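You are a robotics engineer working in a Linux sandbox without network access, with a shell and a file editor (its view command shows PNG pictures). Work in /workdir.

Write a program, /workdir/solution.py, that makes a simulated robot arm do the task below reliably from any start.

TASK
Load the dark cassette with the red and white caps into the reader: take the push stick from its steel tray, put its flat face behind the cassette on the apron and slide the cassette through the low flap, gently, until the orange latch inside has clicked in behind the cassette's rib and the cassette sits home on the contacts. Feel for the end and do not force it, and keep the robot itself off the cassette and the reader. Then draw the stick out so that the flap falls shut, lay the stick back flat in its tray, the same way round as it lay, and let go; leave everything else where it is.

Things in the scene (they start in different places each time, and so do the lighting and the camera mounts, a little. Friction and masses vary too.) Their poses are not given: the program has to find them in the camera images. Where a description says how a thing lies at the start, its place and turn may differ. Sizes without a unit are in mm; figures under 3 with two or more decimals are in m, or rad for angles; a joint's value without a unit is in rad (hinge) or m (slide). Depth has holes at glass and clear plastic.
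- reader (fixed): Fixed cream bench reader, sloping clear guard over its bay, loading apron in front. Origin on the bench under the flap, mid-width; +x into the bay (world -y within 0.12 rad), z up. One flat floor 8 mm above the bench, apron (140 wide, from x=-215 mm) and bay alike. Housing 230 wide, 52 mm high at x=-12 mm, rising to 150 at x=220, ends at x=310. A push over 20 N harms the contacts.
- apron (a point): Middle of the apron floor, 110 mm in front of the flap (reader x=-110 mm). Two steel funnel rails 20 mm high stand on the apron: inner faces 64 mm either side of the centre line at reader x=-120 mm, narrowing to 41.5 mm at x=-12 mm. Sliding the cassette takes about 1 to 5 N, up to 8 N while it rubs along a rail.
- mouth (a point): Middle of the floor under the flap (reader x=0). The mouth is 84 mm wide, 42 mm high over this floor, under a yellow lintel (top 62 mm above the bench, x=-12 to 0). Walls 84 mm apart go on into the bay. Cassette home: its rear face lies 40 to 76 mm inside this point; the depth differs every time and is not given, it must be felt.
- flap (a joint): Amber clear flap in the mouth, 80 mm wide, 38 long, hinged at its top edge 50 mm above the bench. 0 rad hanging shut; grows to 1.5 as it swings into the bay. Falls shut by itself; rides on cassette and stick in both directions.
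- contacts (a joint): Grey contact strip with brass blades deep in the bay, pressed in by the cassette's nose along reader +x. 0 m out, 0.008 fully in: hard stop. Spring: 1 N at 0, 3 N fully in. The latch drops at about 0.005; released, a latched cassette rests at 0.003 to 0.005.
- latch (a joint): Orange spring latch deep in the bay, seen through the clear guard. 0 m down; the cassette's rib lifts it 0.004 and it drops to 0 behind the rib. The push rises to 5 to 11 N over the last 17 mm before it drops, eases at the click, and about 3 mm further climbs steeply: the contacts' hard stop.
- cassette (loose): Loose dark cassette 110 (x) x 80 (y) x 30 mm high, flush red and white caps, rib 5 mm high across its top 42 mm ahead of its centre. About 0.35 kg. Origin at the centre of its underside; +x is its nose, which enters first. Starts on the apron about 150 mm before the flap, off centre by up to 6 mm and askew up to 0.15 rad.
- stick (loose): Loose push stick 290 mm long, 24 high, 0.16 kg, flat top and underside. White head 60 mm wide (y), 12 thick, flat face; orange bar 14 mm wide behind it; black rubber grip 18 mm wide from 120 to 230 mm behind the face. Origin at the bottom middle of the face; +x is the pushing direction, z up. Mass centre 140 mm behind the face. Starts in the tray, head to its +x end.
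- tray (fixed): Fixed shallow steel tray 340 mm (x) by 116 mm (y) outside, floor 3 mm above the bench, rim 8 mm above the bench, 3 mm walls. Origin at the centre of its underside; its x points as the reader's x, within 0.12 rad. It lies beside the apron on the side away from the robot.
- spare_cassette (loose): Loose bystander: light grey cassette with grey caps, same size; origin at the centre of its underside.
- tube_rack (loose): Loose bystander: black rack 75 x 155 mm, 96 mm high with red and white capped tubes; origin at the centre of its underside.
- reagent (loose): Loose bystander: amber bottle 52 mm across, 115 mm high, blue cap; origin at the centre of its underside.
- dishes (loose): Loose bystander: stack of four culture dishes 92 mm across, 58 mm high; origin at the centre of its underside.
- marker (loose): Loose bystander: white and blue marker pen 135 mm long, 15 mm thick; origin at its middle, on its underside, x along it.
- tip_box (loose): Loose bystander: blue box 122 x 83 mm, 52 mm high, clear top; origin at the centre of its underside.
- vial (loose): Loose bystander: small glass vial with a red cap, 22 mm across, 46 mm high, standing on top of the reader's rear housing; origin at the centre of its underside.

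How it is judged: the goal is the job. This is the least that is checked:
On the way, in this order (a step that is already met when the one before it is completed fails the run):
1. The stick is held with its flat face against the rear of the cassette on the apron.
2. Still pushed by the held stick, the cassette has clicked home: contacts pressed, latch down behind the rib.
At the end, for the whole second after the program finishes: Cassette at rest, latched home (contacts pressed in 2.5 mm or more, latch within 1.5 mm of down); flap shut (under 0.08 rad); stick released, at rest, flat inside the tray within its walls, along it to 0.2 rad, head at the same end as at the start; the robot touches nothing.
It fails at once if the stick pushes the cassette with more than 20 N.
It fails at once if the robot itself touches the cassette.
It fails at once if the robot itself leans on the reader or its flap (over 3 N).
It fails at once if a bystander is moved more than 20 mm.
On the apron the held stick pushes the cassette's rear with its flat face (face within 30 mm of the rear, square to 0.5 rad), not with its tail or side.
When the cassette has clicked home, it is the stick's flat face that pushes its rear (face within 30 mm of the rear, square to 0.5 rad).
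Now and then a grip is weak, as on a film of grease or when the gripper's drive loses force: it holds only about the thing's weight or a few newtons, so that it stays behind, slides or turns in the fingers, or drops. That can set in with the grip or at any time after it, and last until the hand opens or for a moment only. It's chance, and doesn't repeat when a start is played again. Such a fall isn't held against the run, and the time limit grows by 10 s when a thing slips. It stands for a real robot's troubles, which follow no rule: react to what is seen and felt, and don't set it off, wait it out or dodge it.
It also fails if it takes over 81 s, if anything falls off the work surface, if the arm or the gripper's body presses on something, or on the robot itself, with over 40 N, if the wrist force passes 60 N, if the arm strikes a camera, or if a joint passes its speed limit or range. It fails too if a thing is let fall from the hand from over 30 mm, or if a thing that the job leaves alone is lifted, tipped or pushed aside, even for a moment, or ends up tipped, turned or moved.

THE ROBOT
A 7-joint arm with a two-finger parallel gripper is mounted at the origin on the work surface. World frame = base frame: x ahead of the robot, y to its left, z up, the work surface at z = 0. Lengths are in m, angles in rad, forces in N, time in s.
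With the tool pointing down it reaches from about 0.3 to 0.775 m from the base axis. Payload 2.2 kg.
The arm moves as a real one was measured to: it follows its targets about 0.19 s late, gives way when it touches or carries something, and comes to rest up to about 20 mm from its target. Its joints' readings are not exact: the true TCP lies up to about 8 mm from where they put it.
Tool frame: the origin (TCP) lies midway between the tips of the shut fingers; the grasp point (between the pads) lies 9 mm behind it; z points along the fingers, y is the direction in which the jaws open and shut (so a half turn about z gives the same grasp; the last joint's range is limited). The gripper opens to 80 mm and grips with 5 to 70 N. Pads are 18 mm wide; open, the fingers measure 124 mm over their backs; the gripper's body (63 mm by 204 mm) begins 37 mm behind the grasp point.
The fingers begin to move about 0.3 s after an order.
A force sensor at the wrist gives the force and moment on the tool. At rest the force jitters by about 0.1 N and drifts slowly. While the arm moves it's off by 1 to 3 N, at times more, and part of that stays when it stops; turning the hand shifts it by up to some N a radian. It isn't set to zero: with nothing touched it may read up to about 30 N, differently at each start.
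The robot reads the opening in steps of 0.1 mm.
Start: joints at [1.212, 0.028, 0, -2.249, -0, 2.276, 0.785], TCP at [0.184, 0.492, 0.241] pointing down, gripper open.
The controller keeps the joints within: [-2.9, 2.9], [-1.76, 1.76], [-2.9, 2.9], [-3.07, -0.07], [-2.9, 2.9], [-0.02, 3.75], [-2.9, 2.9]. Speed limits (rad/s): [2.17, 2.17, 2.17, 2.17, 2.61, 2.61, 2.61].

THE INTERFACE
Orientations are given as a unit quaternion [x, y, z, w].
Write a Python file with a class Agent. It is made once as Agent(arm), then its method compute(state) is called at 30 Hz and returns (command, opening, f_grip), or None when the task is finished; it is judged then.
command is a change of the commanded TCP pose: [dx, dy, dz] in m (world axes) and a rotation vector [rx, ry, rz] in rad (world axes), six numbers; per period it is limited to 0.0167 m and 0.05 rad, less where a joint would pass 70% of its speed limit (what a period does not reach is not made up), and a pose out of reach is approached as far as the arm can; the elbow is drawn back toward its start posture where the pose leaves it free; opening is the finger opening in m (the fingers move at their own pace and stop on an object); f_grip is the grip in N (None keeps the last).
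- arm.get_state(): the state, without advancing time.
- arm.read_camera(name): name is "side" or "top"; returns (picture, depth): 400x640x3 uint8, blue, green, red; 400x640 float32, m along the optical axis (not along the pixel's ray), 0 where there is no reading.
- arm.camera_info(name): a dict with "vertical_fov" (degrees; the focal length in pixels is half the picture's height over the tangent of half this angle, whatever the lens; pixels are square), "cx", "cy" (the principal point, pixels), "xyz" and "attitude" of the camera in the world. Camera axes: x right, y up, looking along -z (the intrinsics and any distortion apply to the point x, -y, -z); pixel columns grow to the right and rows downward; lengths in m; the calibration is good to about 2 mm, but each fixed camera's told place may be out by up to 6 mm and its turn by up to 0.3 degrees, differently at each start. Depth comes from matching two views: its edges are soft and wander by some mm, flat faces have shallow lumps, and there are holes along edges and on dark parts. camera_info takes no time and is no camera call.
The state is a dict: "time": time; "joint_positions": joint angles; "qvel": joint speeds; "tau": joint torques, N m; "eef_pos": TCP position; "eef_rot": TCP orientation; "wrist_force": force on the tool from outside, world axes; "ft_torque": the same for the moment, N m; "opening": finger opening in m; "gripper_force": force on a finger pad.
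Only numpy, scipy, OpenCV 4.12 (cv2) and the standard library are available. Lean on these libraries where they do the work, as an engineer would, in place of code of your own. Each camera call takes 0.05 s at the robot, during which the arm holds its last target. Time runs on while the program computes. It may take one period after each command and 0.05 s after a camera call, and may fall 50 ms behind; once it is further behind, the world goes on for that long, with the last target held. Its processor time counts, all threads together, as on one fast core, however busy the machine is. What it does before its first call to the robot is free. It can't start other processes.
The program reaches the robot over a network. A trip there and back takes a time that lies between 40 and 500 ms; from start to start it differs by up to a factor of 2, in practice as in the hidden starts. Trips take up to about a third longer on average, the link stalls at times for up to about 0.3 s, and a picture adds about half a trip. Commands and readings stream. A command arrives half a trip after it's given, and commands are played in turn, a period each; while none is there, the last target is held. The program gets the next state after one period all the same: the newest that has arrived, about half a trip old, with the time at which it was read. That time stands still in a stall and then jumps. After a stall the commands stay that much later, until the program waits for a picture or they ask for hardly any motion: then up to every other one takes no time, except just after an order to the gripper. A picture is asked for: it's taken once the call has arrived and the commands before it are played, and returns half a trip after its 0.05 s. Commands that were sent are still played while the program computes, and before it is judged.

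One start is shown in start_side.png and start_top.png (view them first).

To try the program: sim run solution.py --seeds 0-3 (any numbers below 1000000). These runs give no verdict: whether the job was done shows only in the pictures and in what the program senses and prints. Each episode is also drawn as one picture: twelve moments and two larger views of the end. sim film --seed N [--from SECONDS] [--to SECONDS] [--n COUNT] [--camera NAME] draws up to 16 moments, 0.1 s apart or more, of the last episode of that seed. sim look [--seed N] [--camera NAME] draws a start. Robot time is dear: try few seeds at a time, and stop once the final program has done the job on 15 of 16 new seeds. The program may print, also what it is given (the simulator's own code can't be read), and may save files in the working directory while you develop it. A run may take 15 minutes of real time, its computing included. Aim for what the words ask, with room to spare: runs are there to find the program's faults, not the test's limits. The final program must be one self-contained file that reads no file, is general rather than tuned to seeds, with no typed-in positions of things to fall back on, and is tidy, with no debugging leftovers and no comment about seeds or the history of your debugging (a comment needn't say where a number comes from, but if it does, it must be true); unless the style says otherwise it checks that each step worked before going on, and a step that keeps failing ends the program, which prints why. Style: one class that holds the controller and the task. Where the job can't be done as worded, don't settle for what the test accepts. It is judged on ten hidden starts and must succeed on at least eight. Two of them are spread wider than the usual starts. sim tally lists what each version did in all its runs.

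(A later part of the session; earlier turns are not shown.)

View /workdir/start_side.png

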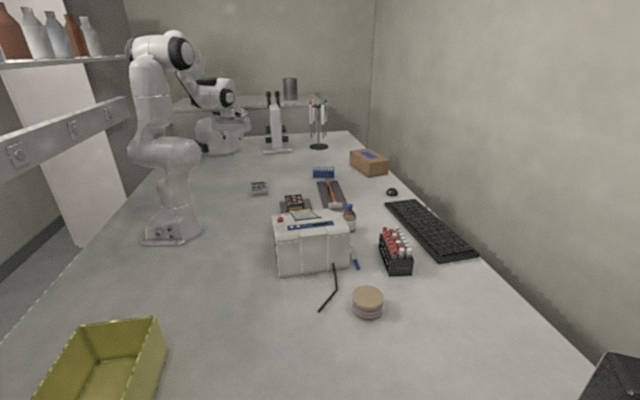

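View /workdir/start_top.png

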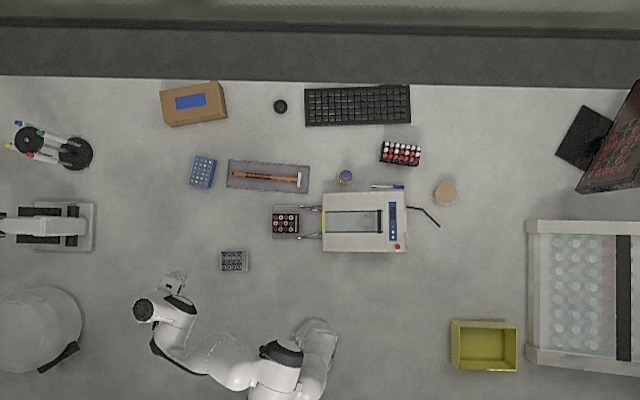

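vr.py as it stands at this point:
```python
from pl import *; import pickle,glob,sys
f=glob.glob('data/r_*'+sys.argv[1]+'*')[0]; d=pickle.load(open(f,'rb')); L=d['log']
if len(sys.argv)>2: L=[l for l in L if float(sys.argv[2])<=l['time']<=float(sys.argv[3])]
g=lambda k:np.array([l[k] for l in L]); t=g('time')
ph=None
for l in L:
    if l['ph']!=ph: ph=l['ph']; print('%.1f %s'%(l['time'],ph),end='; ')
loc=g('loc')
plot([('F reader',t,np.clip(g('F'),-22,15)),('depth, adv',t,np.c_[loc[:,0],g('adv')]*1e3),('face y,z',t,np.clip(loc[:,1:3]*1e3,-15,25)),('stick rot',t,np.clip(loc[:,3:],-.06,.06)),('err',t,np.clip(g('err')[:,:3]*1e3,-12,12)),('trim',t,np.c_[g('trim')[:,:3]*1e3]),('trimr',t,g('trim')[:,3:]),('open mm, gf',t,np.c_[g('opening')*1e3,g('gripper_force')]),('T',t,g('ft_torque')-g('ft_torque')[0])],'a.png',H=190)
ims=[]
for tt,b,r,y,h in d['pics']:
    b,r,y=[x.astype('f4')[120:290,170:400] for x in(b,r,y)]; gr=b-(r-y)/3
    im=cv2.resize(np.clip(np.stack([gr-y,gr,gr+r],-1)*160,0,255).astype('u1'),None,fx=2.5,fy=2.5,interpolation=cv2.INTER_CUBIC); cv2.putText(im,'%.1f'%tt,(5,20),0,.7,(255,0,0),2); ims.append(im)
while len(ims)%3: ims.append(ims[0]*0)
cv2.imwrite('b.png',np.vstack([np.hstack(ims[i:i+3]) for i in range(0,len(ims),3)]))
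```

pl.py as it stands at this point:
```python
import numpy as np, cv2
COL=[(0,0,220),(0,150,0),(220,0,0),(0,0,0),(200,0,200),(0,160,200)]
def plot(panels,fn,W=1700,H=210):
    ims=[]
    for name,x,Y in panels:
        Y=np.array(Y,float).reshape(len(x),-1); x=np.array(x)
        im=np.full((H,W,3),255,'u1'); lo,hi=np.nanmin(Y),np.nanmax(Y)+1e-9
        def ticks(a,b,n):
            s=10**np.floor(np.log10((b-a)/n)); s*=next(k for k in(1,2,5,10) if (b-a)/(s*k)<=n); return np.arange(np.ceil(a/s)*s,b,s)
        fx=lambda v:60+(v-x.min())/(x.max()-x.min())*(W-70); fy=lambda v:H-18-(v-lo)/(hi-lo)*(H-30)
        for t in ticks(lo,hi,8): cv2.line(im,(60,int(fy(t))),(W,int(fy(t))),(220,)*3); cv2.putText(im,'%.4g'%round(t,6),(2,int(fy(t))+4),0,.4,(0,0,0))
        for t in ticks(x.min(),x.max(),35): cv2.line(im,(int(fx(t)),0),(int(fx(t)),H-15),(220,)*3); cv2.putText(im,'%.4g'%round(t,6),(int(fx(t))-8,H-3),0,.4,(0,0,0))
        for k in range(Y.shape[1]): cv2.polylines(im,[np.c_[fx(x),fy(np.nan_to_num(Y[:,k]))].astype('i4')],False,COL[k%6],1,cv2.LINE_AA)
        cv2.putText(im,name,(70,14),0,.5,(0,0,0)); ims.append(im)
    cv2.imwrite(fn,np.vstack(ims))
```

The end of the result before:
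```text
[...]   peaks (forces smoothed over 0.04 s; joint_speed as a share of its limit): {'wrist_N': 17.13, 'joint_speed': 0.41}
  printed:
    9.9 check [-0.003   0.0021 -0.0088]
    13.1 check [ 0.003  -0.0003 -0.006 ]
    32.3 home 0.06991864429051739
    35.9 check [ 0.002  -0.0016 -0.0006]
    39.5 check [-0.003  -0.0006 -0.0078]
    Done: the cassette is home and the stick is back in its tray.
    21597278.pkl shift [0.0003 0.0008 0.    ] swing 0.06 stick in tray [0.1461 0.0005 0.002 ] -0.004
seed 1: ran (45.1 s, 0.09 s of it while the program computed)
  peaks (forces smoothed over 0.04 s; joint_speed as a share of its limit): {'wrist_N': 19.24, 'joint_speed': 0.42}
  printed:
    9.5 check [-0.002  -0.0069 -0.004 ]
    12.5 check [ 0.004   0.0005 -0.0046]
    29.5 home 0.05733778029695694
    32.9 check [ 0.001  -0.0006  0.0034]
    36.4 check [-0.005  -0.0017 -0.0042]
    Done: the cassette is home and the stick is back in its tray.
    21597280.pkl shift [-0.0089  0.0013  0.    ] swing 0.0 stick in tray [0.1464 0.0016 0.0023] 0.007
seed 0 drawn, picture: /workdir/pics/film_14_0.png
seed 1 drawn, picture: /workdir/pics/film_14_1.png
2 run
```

```bash
cd /workdir; python3 vr.py 21597280
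```

View /workdir/a.png

View /workdir/b.png

View /workdir/pics/film_14_1.png

```text
0.0 pick/move; 3.5 pick/settle; 4.3 pick/lower; 6.0 pick/settle; 6.5 pick/set_fingers; 7.6 line_up/lift; 8.5 line_up/wait; 8.9 line_up/check_stick; 9.5 line_up/move; 11.0 line_up/settle; 11.9 line_up/check_stick; 12.5 line_up/move; 12.9 line_up/lower; 14.8 line_up/move; 15.2 line_up/settle; 15.7 push_home/push; 29.5 stow/draw_back; 31.8 stow/wait; 32.3 stow/check_stick; 32.9 stow/lift; 33.6 stow/move; 35.0 stow/settle; 35.8 stow/check_stick; 36.4 stow/move; 36.9 let_go/wait; 37.3 let_go/lower; 39.3 let_go/set_fingers; 40.2 stand_aside/move; 42.8 stand_aside/wait; 43.2 ;
```

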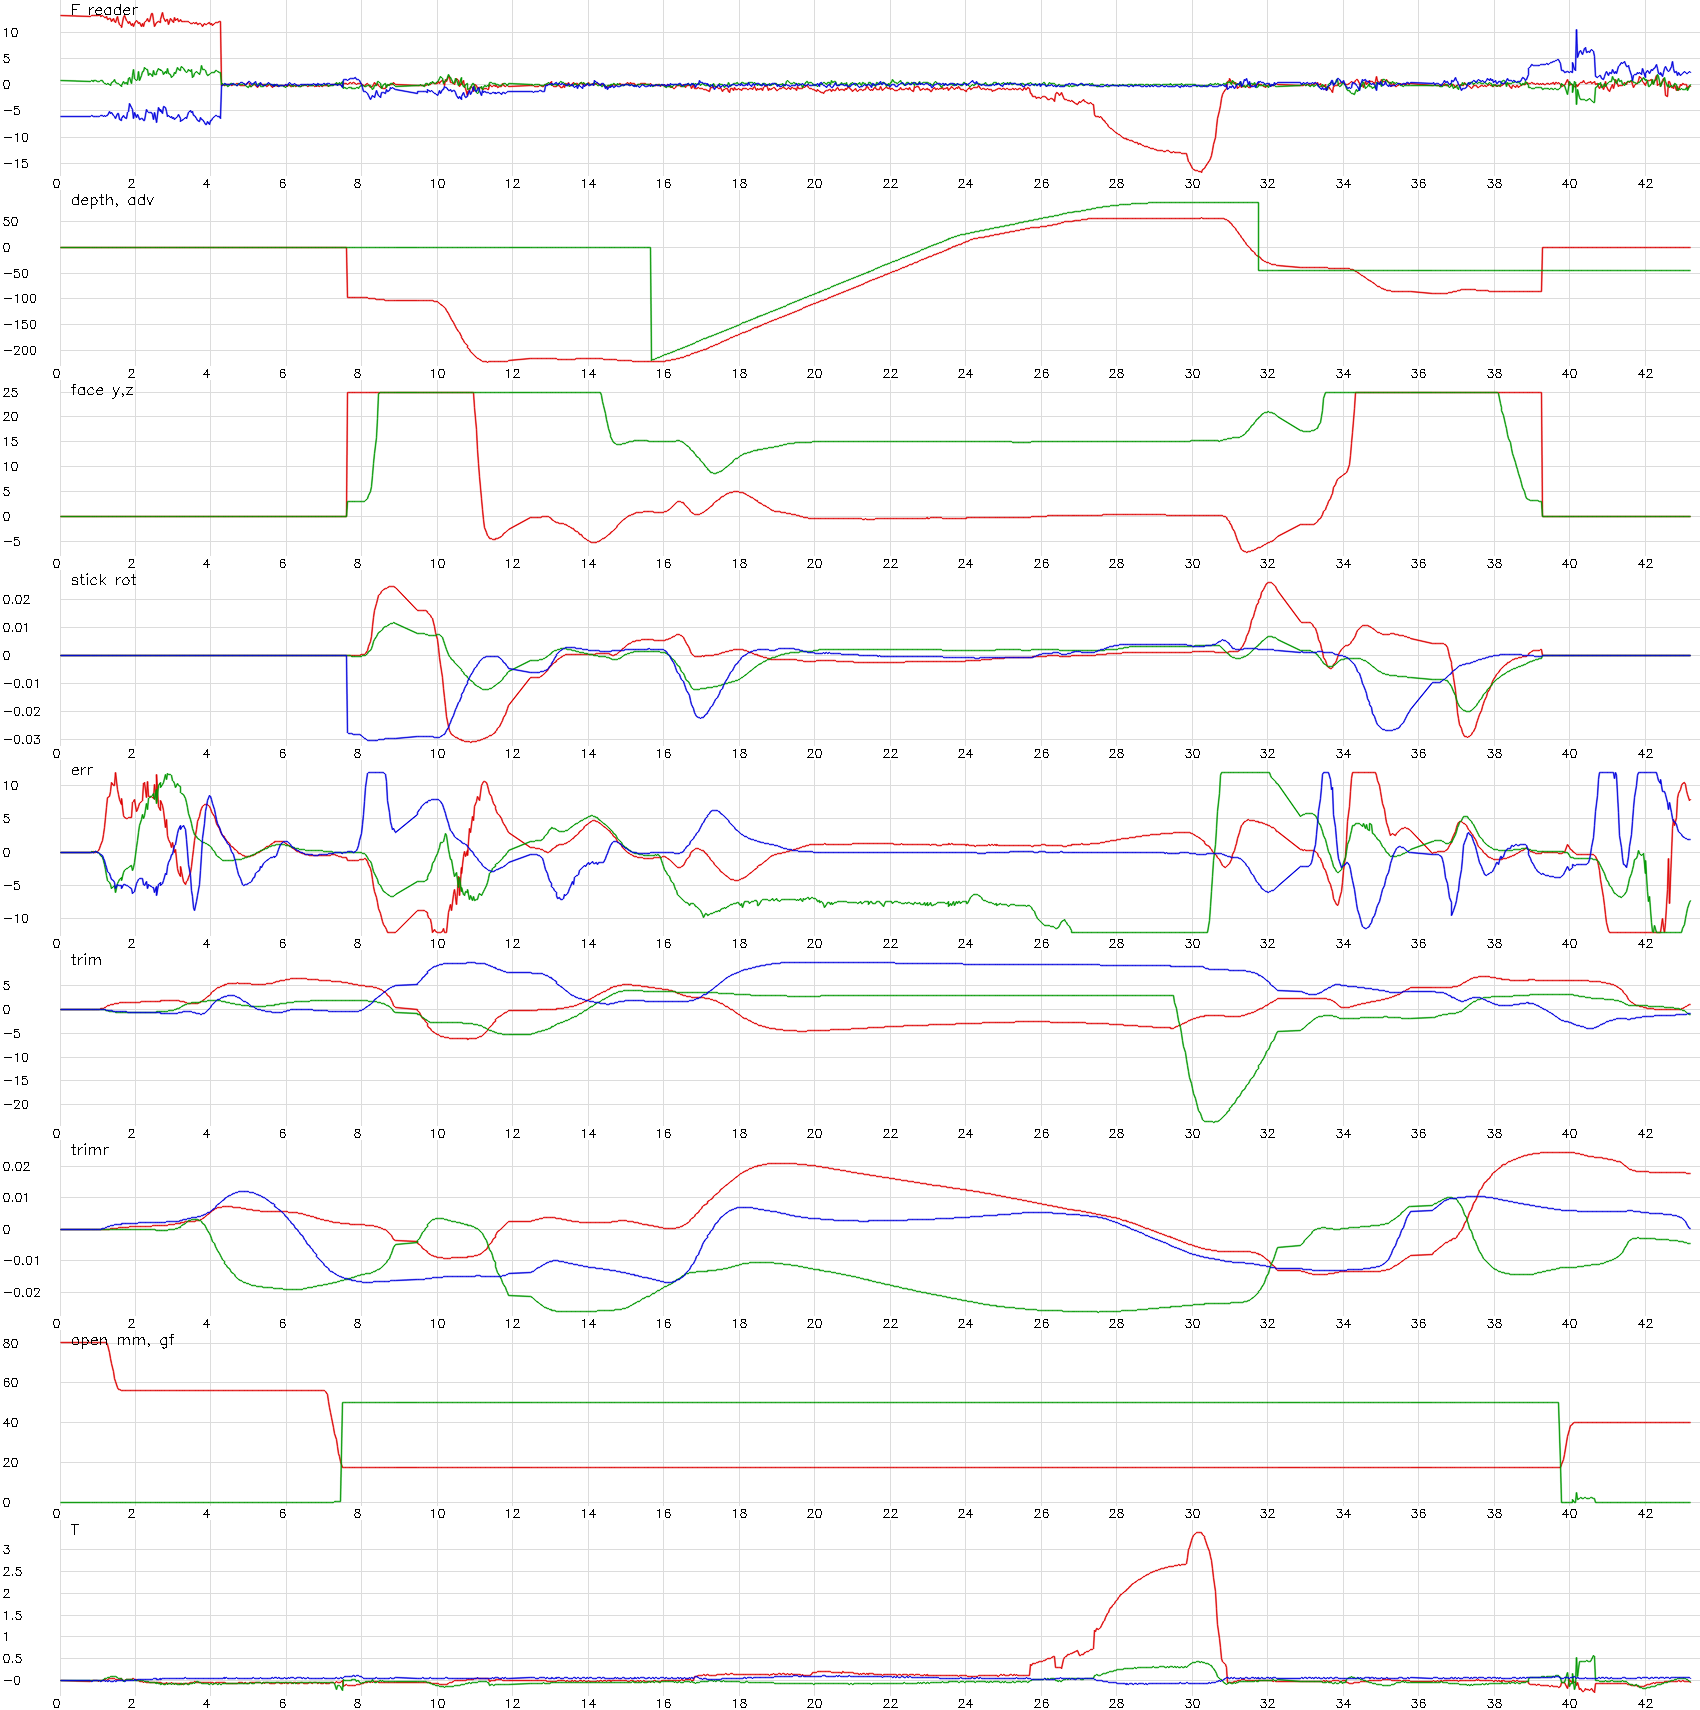

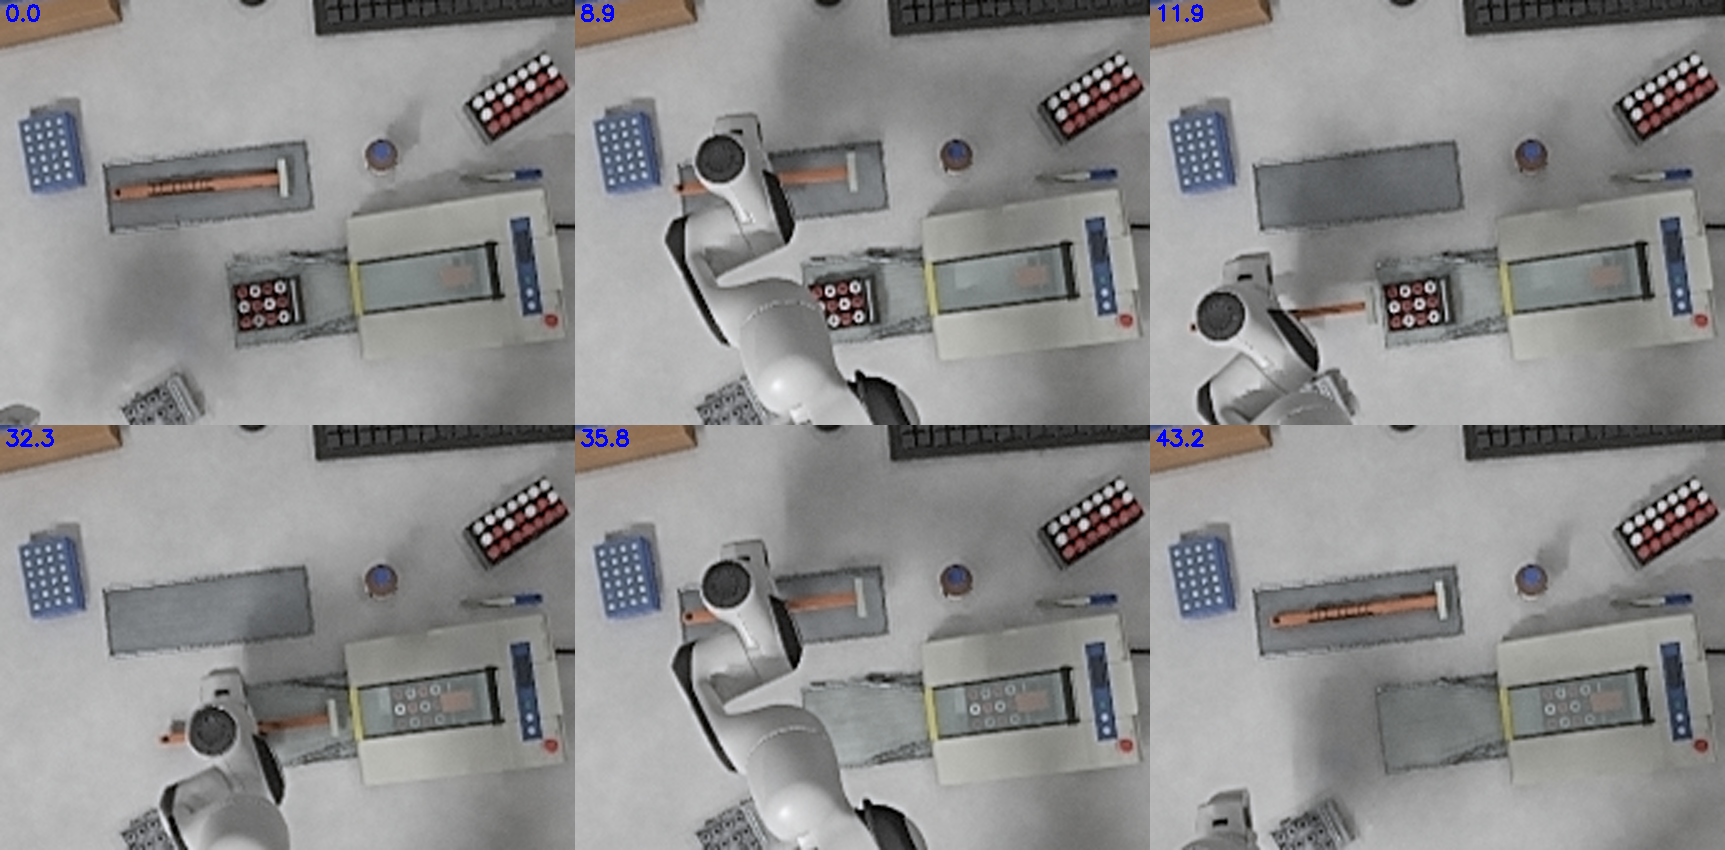

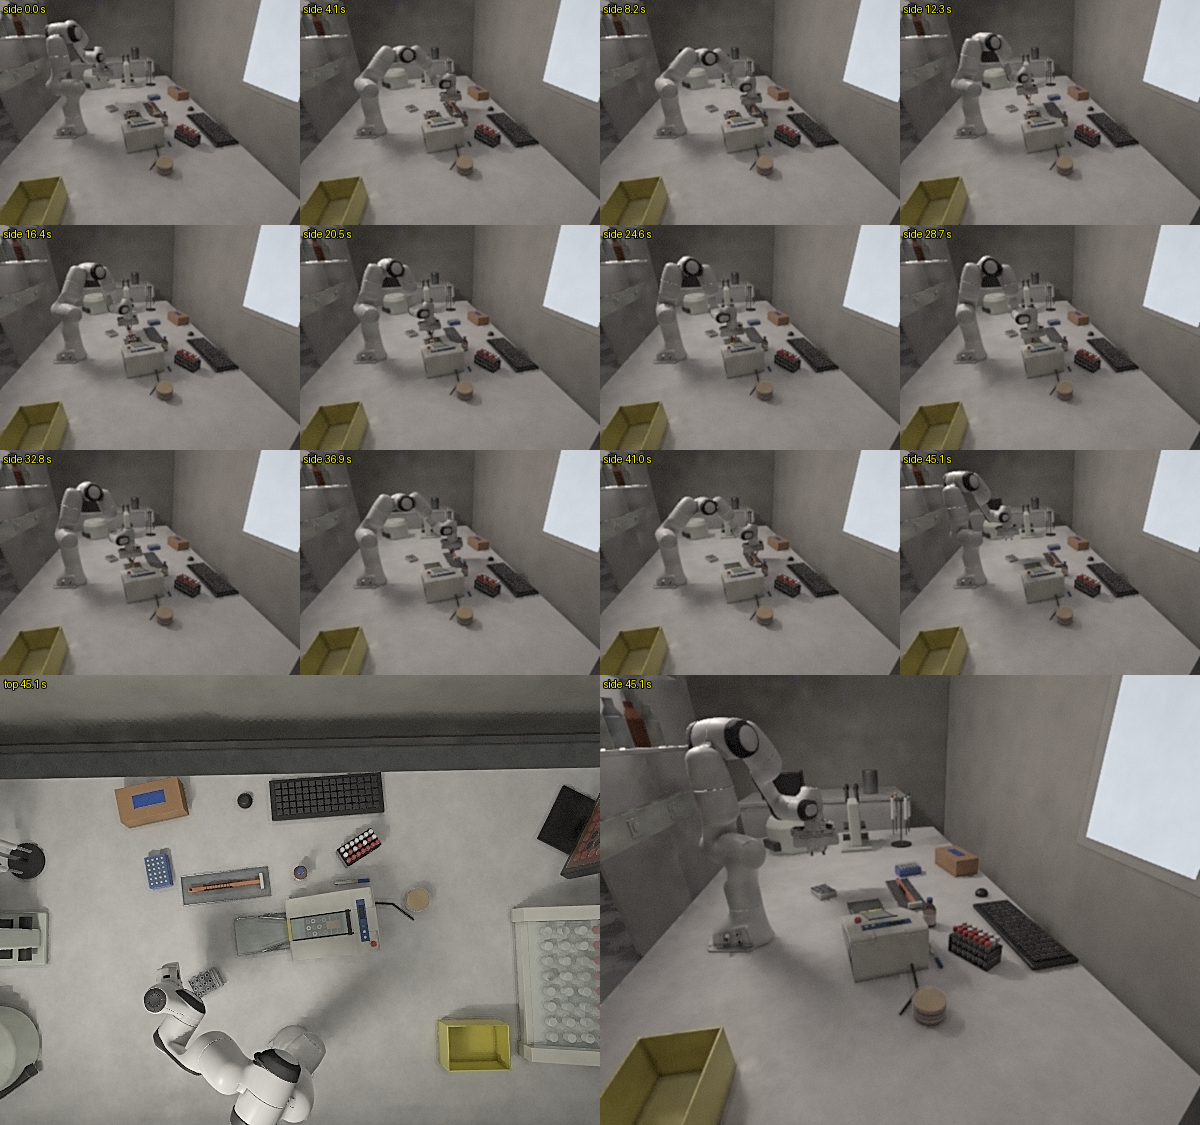

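```bash
cd /workdir; cat > vz.py <<'E'
from pl import *; import pickle,glob,sys
P=[]
for k in sys.argv[1:]:
    L=pickle.load(open(glob.glob('data/r_*'+k+'*')[0],'rb'))['log']
    A=[l for l in L if l['loc'][0]>0.0 and 'pick' not in l['ph']]; g=lambda k:np.array([l[k] for l in A])
    P+=[(k+' F, depth/5',g('time'),np.c_[-g('F')[:,0],g('F')[:,1:],g('loc')[:,0]*200])]
    t0=[l['time'] for l in L if l['ph']=='let_go/lower'][-1]
    A=[l for l in L if t0<l['time']<t0+4.2]; zg=[l for l in L if l['ph']=='pick/set_fingers'][-1]['eef_pos'][2]; print(zg)
    P+=[('release F, z-zgrasp, open/5',g('time'),np.clip(np.c_[g('F'),(g('eef_pos')[:,2]-zg)*1e3,g('opening')*200],-8,15))]
plot(P,'a.png',H=260)
E
python3 vz.py 21597278 21597280
```

View /workdir/a.png

```text
0.011089014382197096
0.011084827080878138
```

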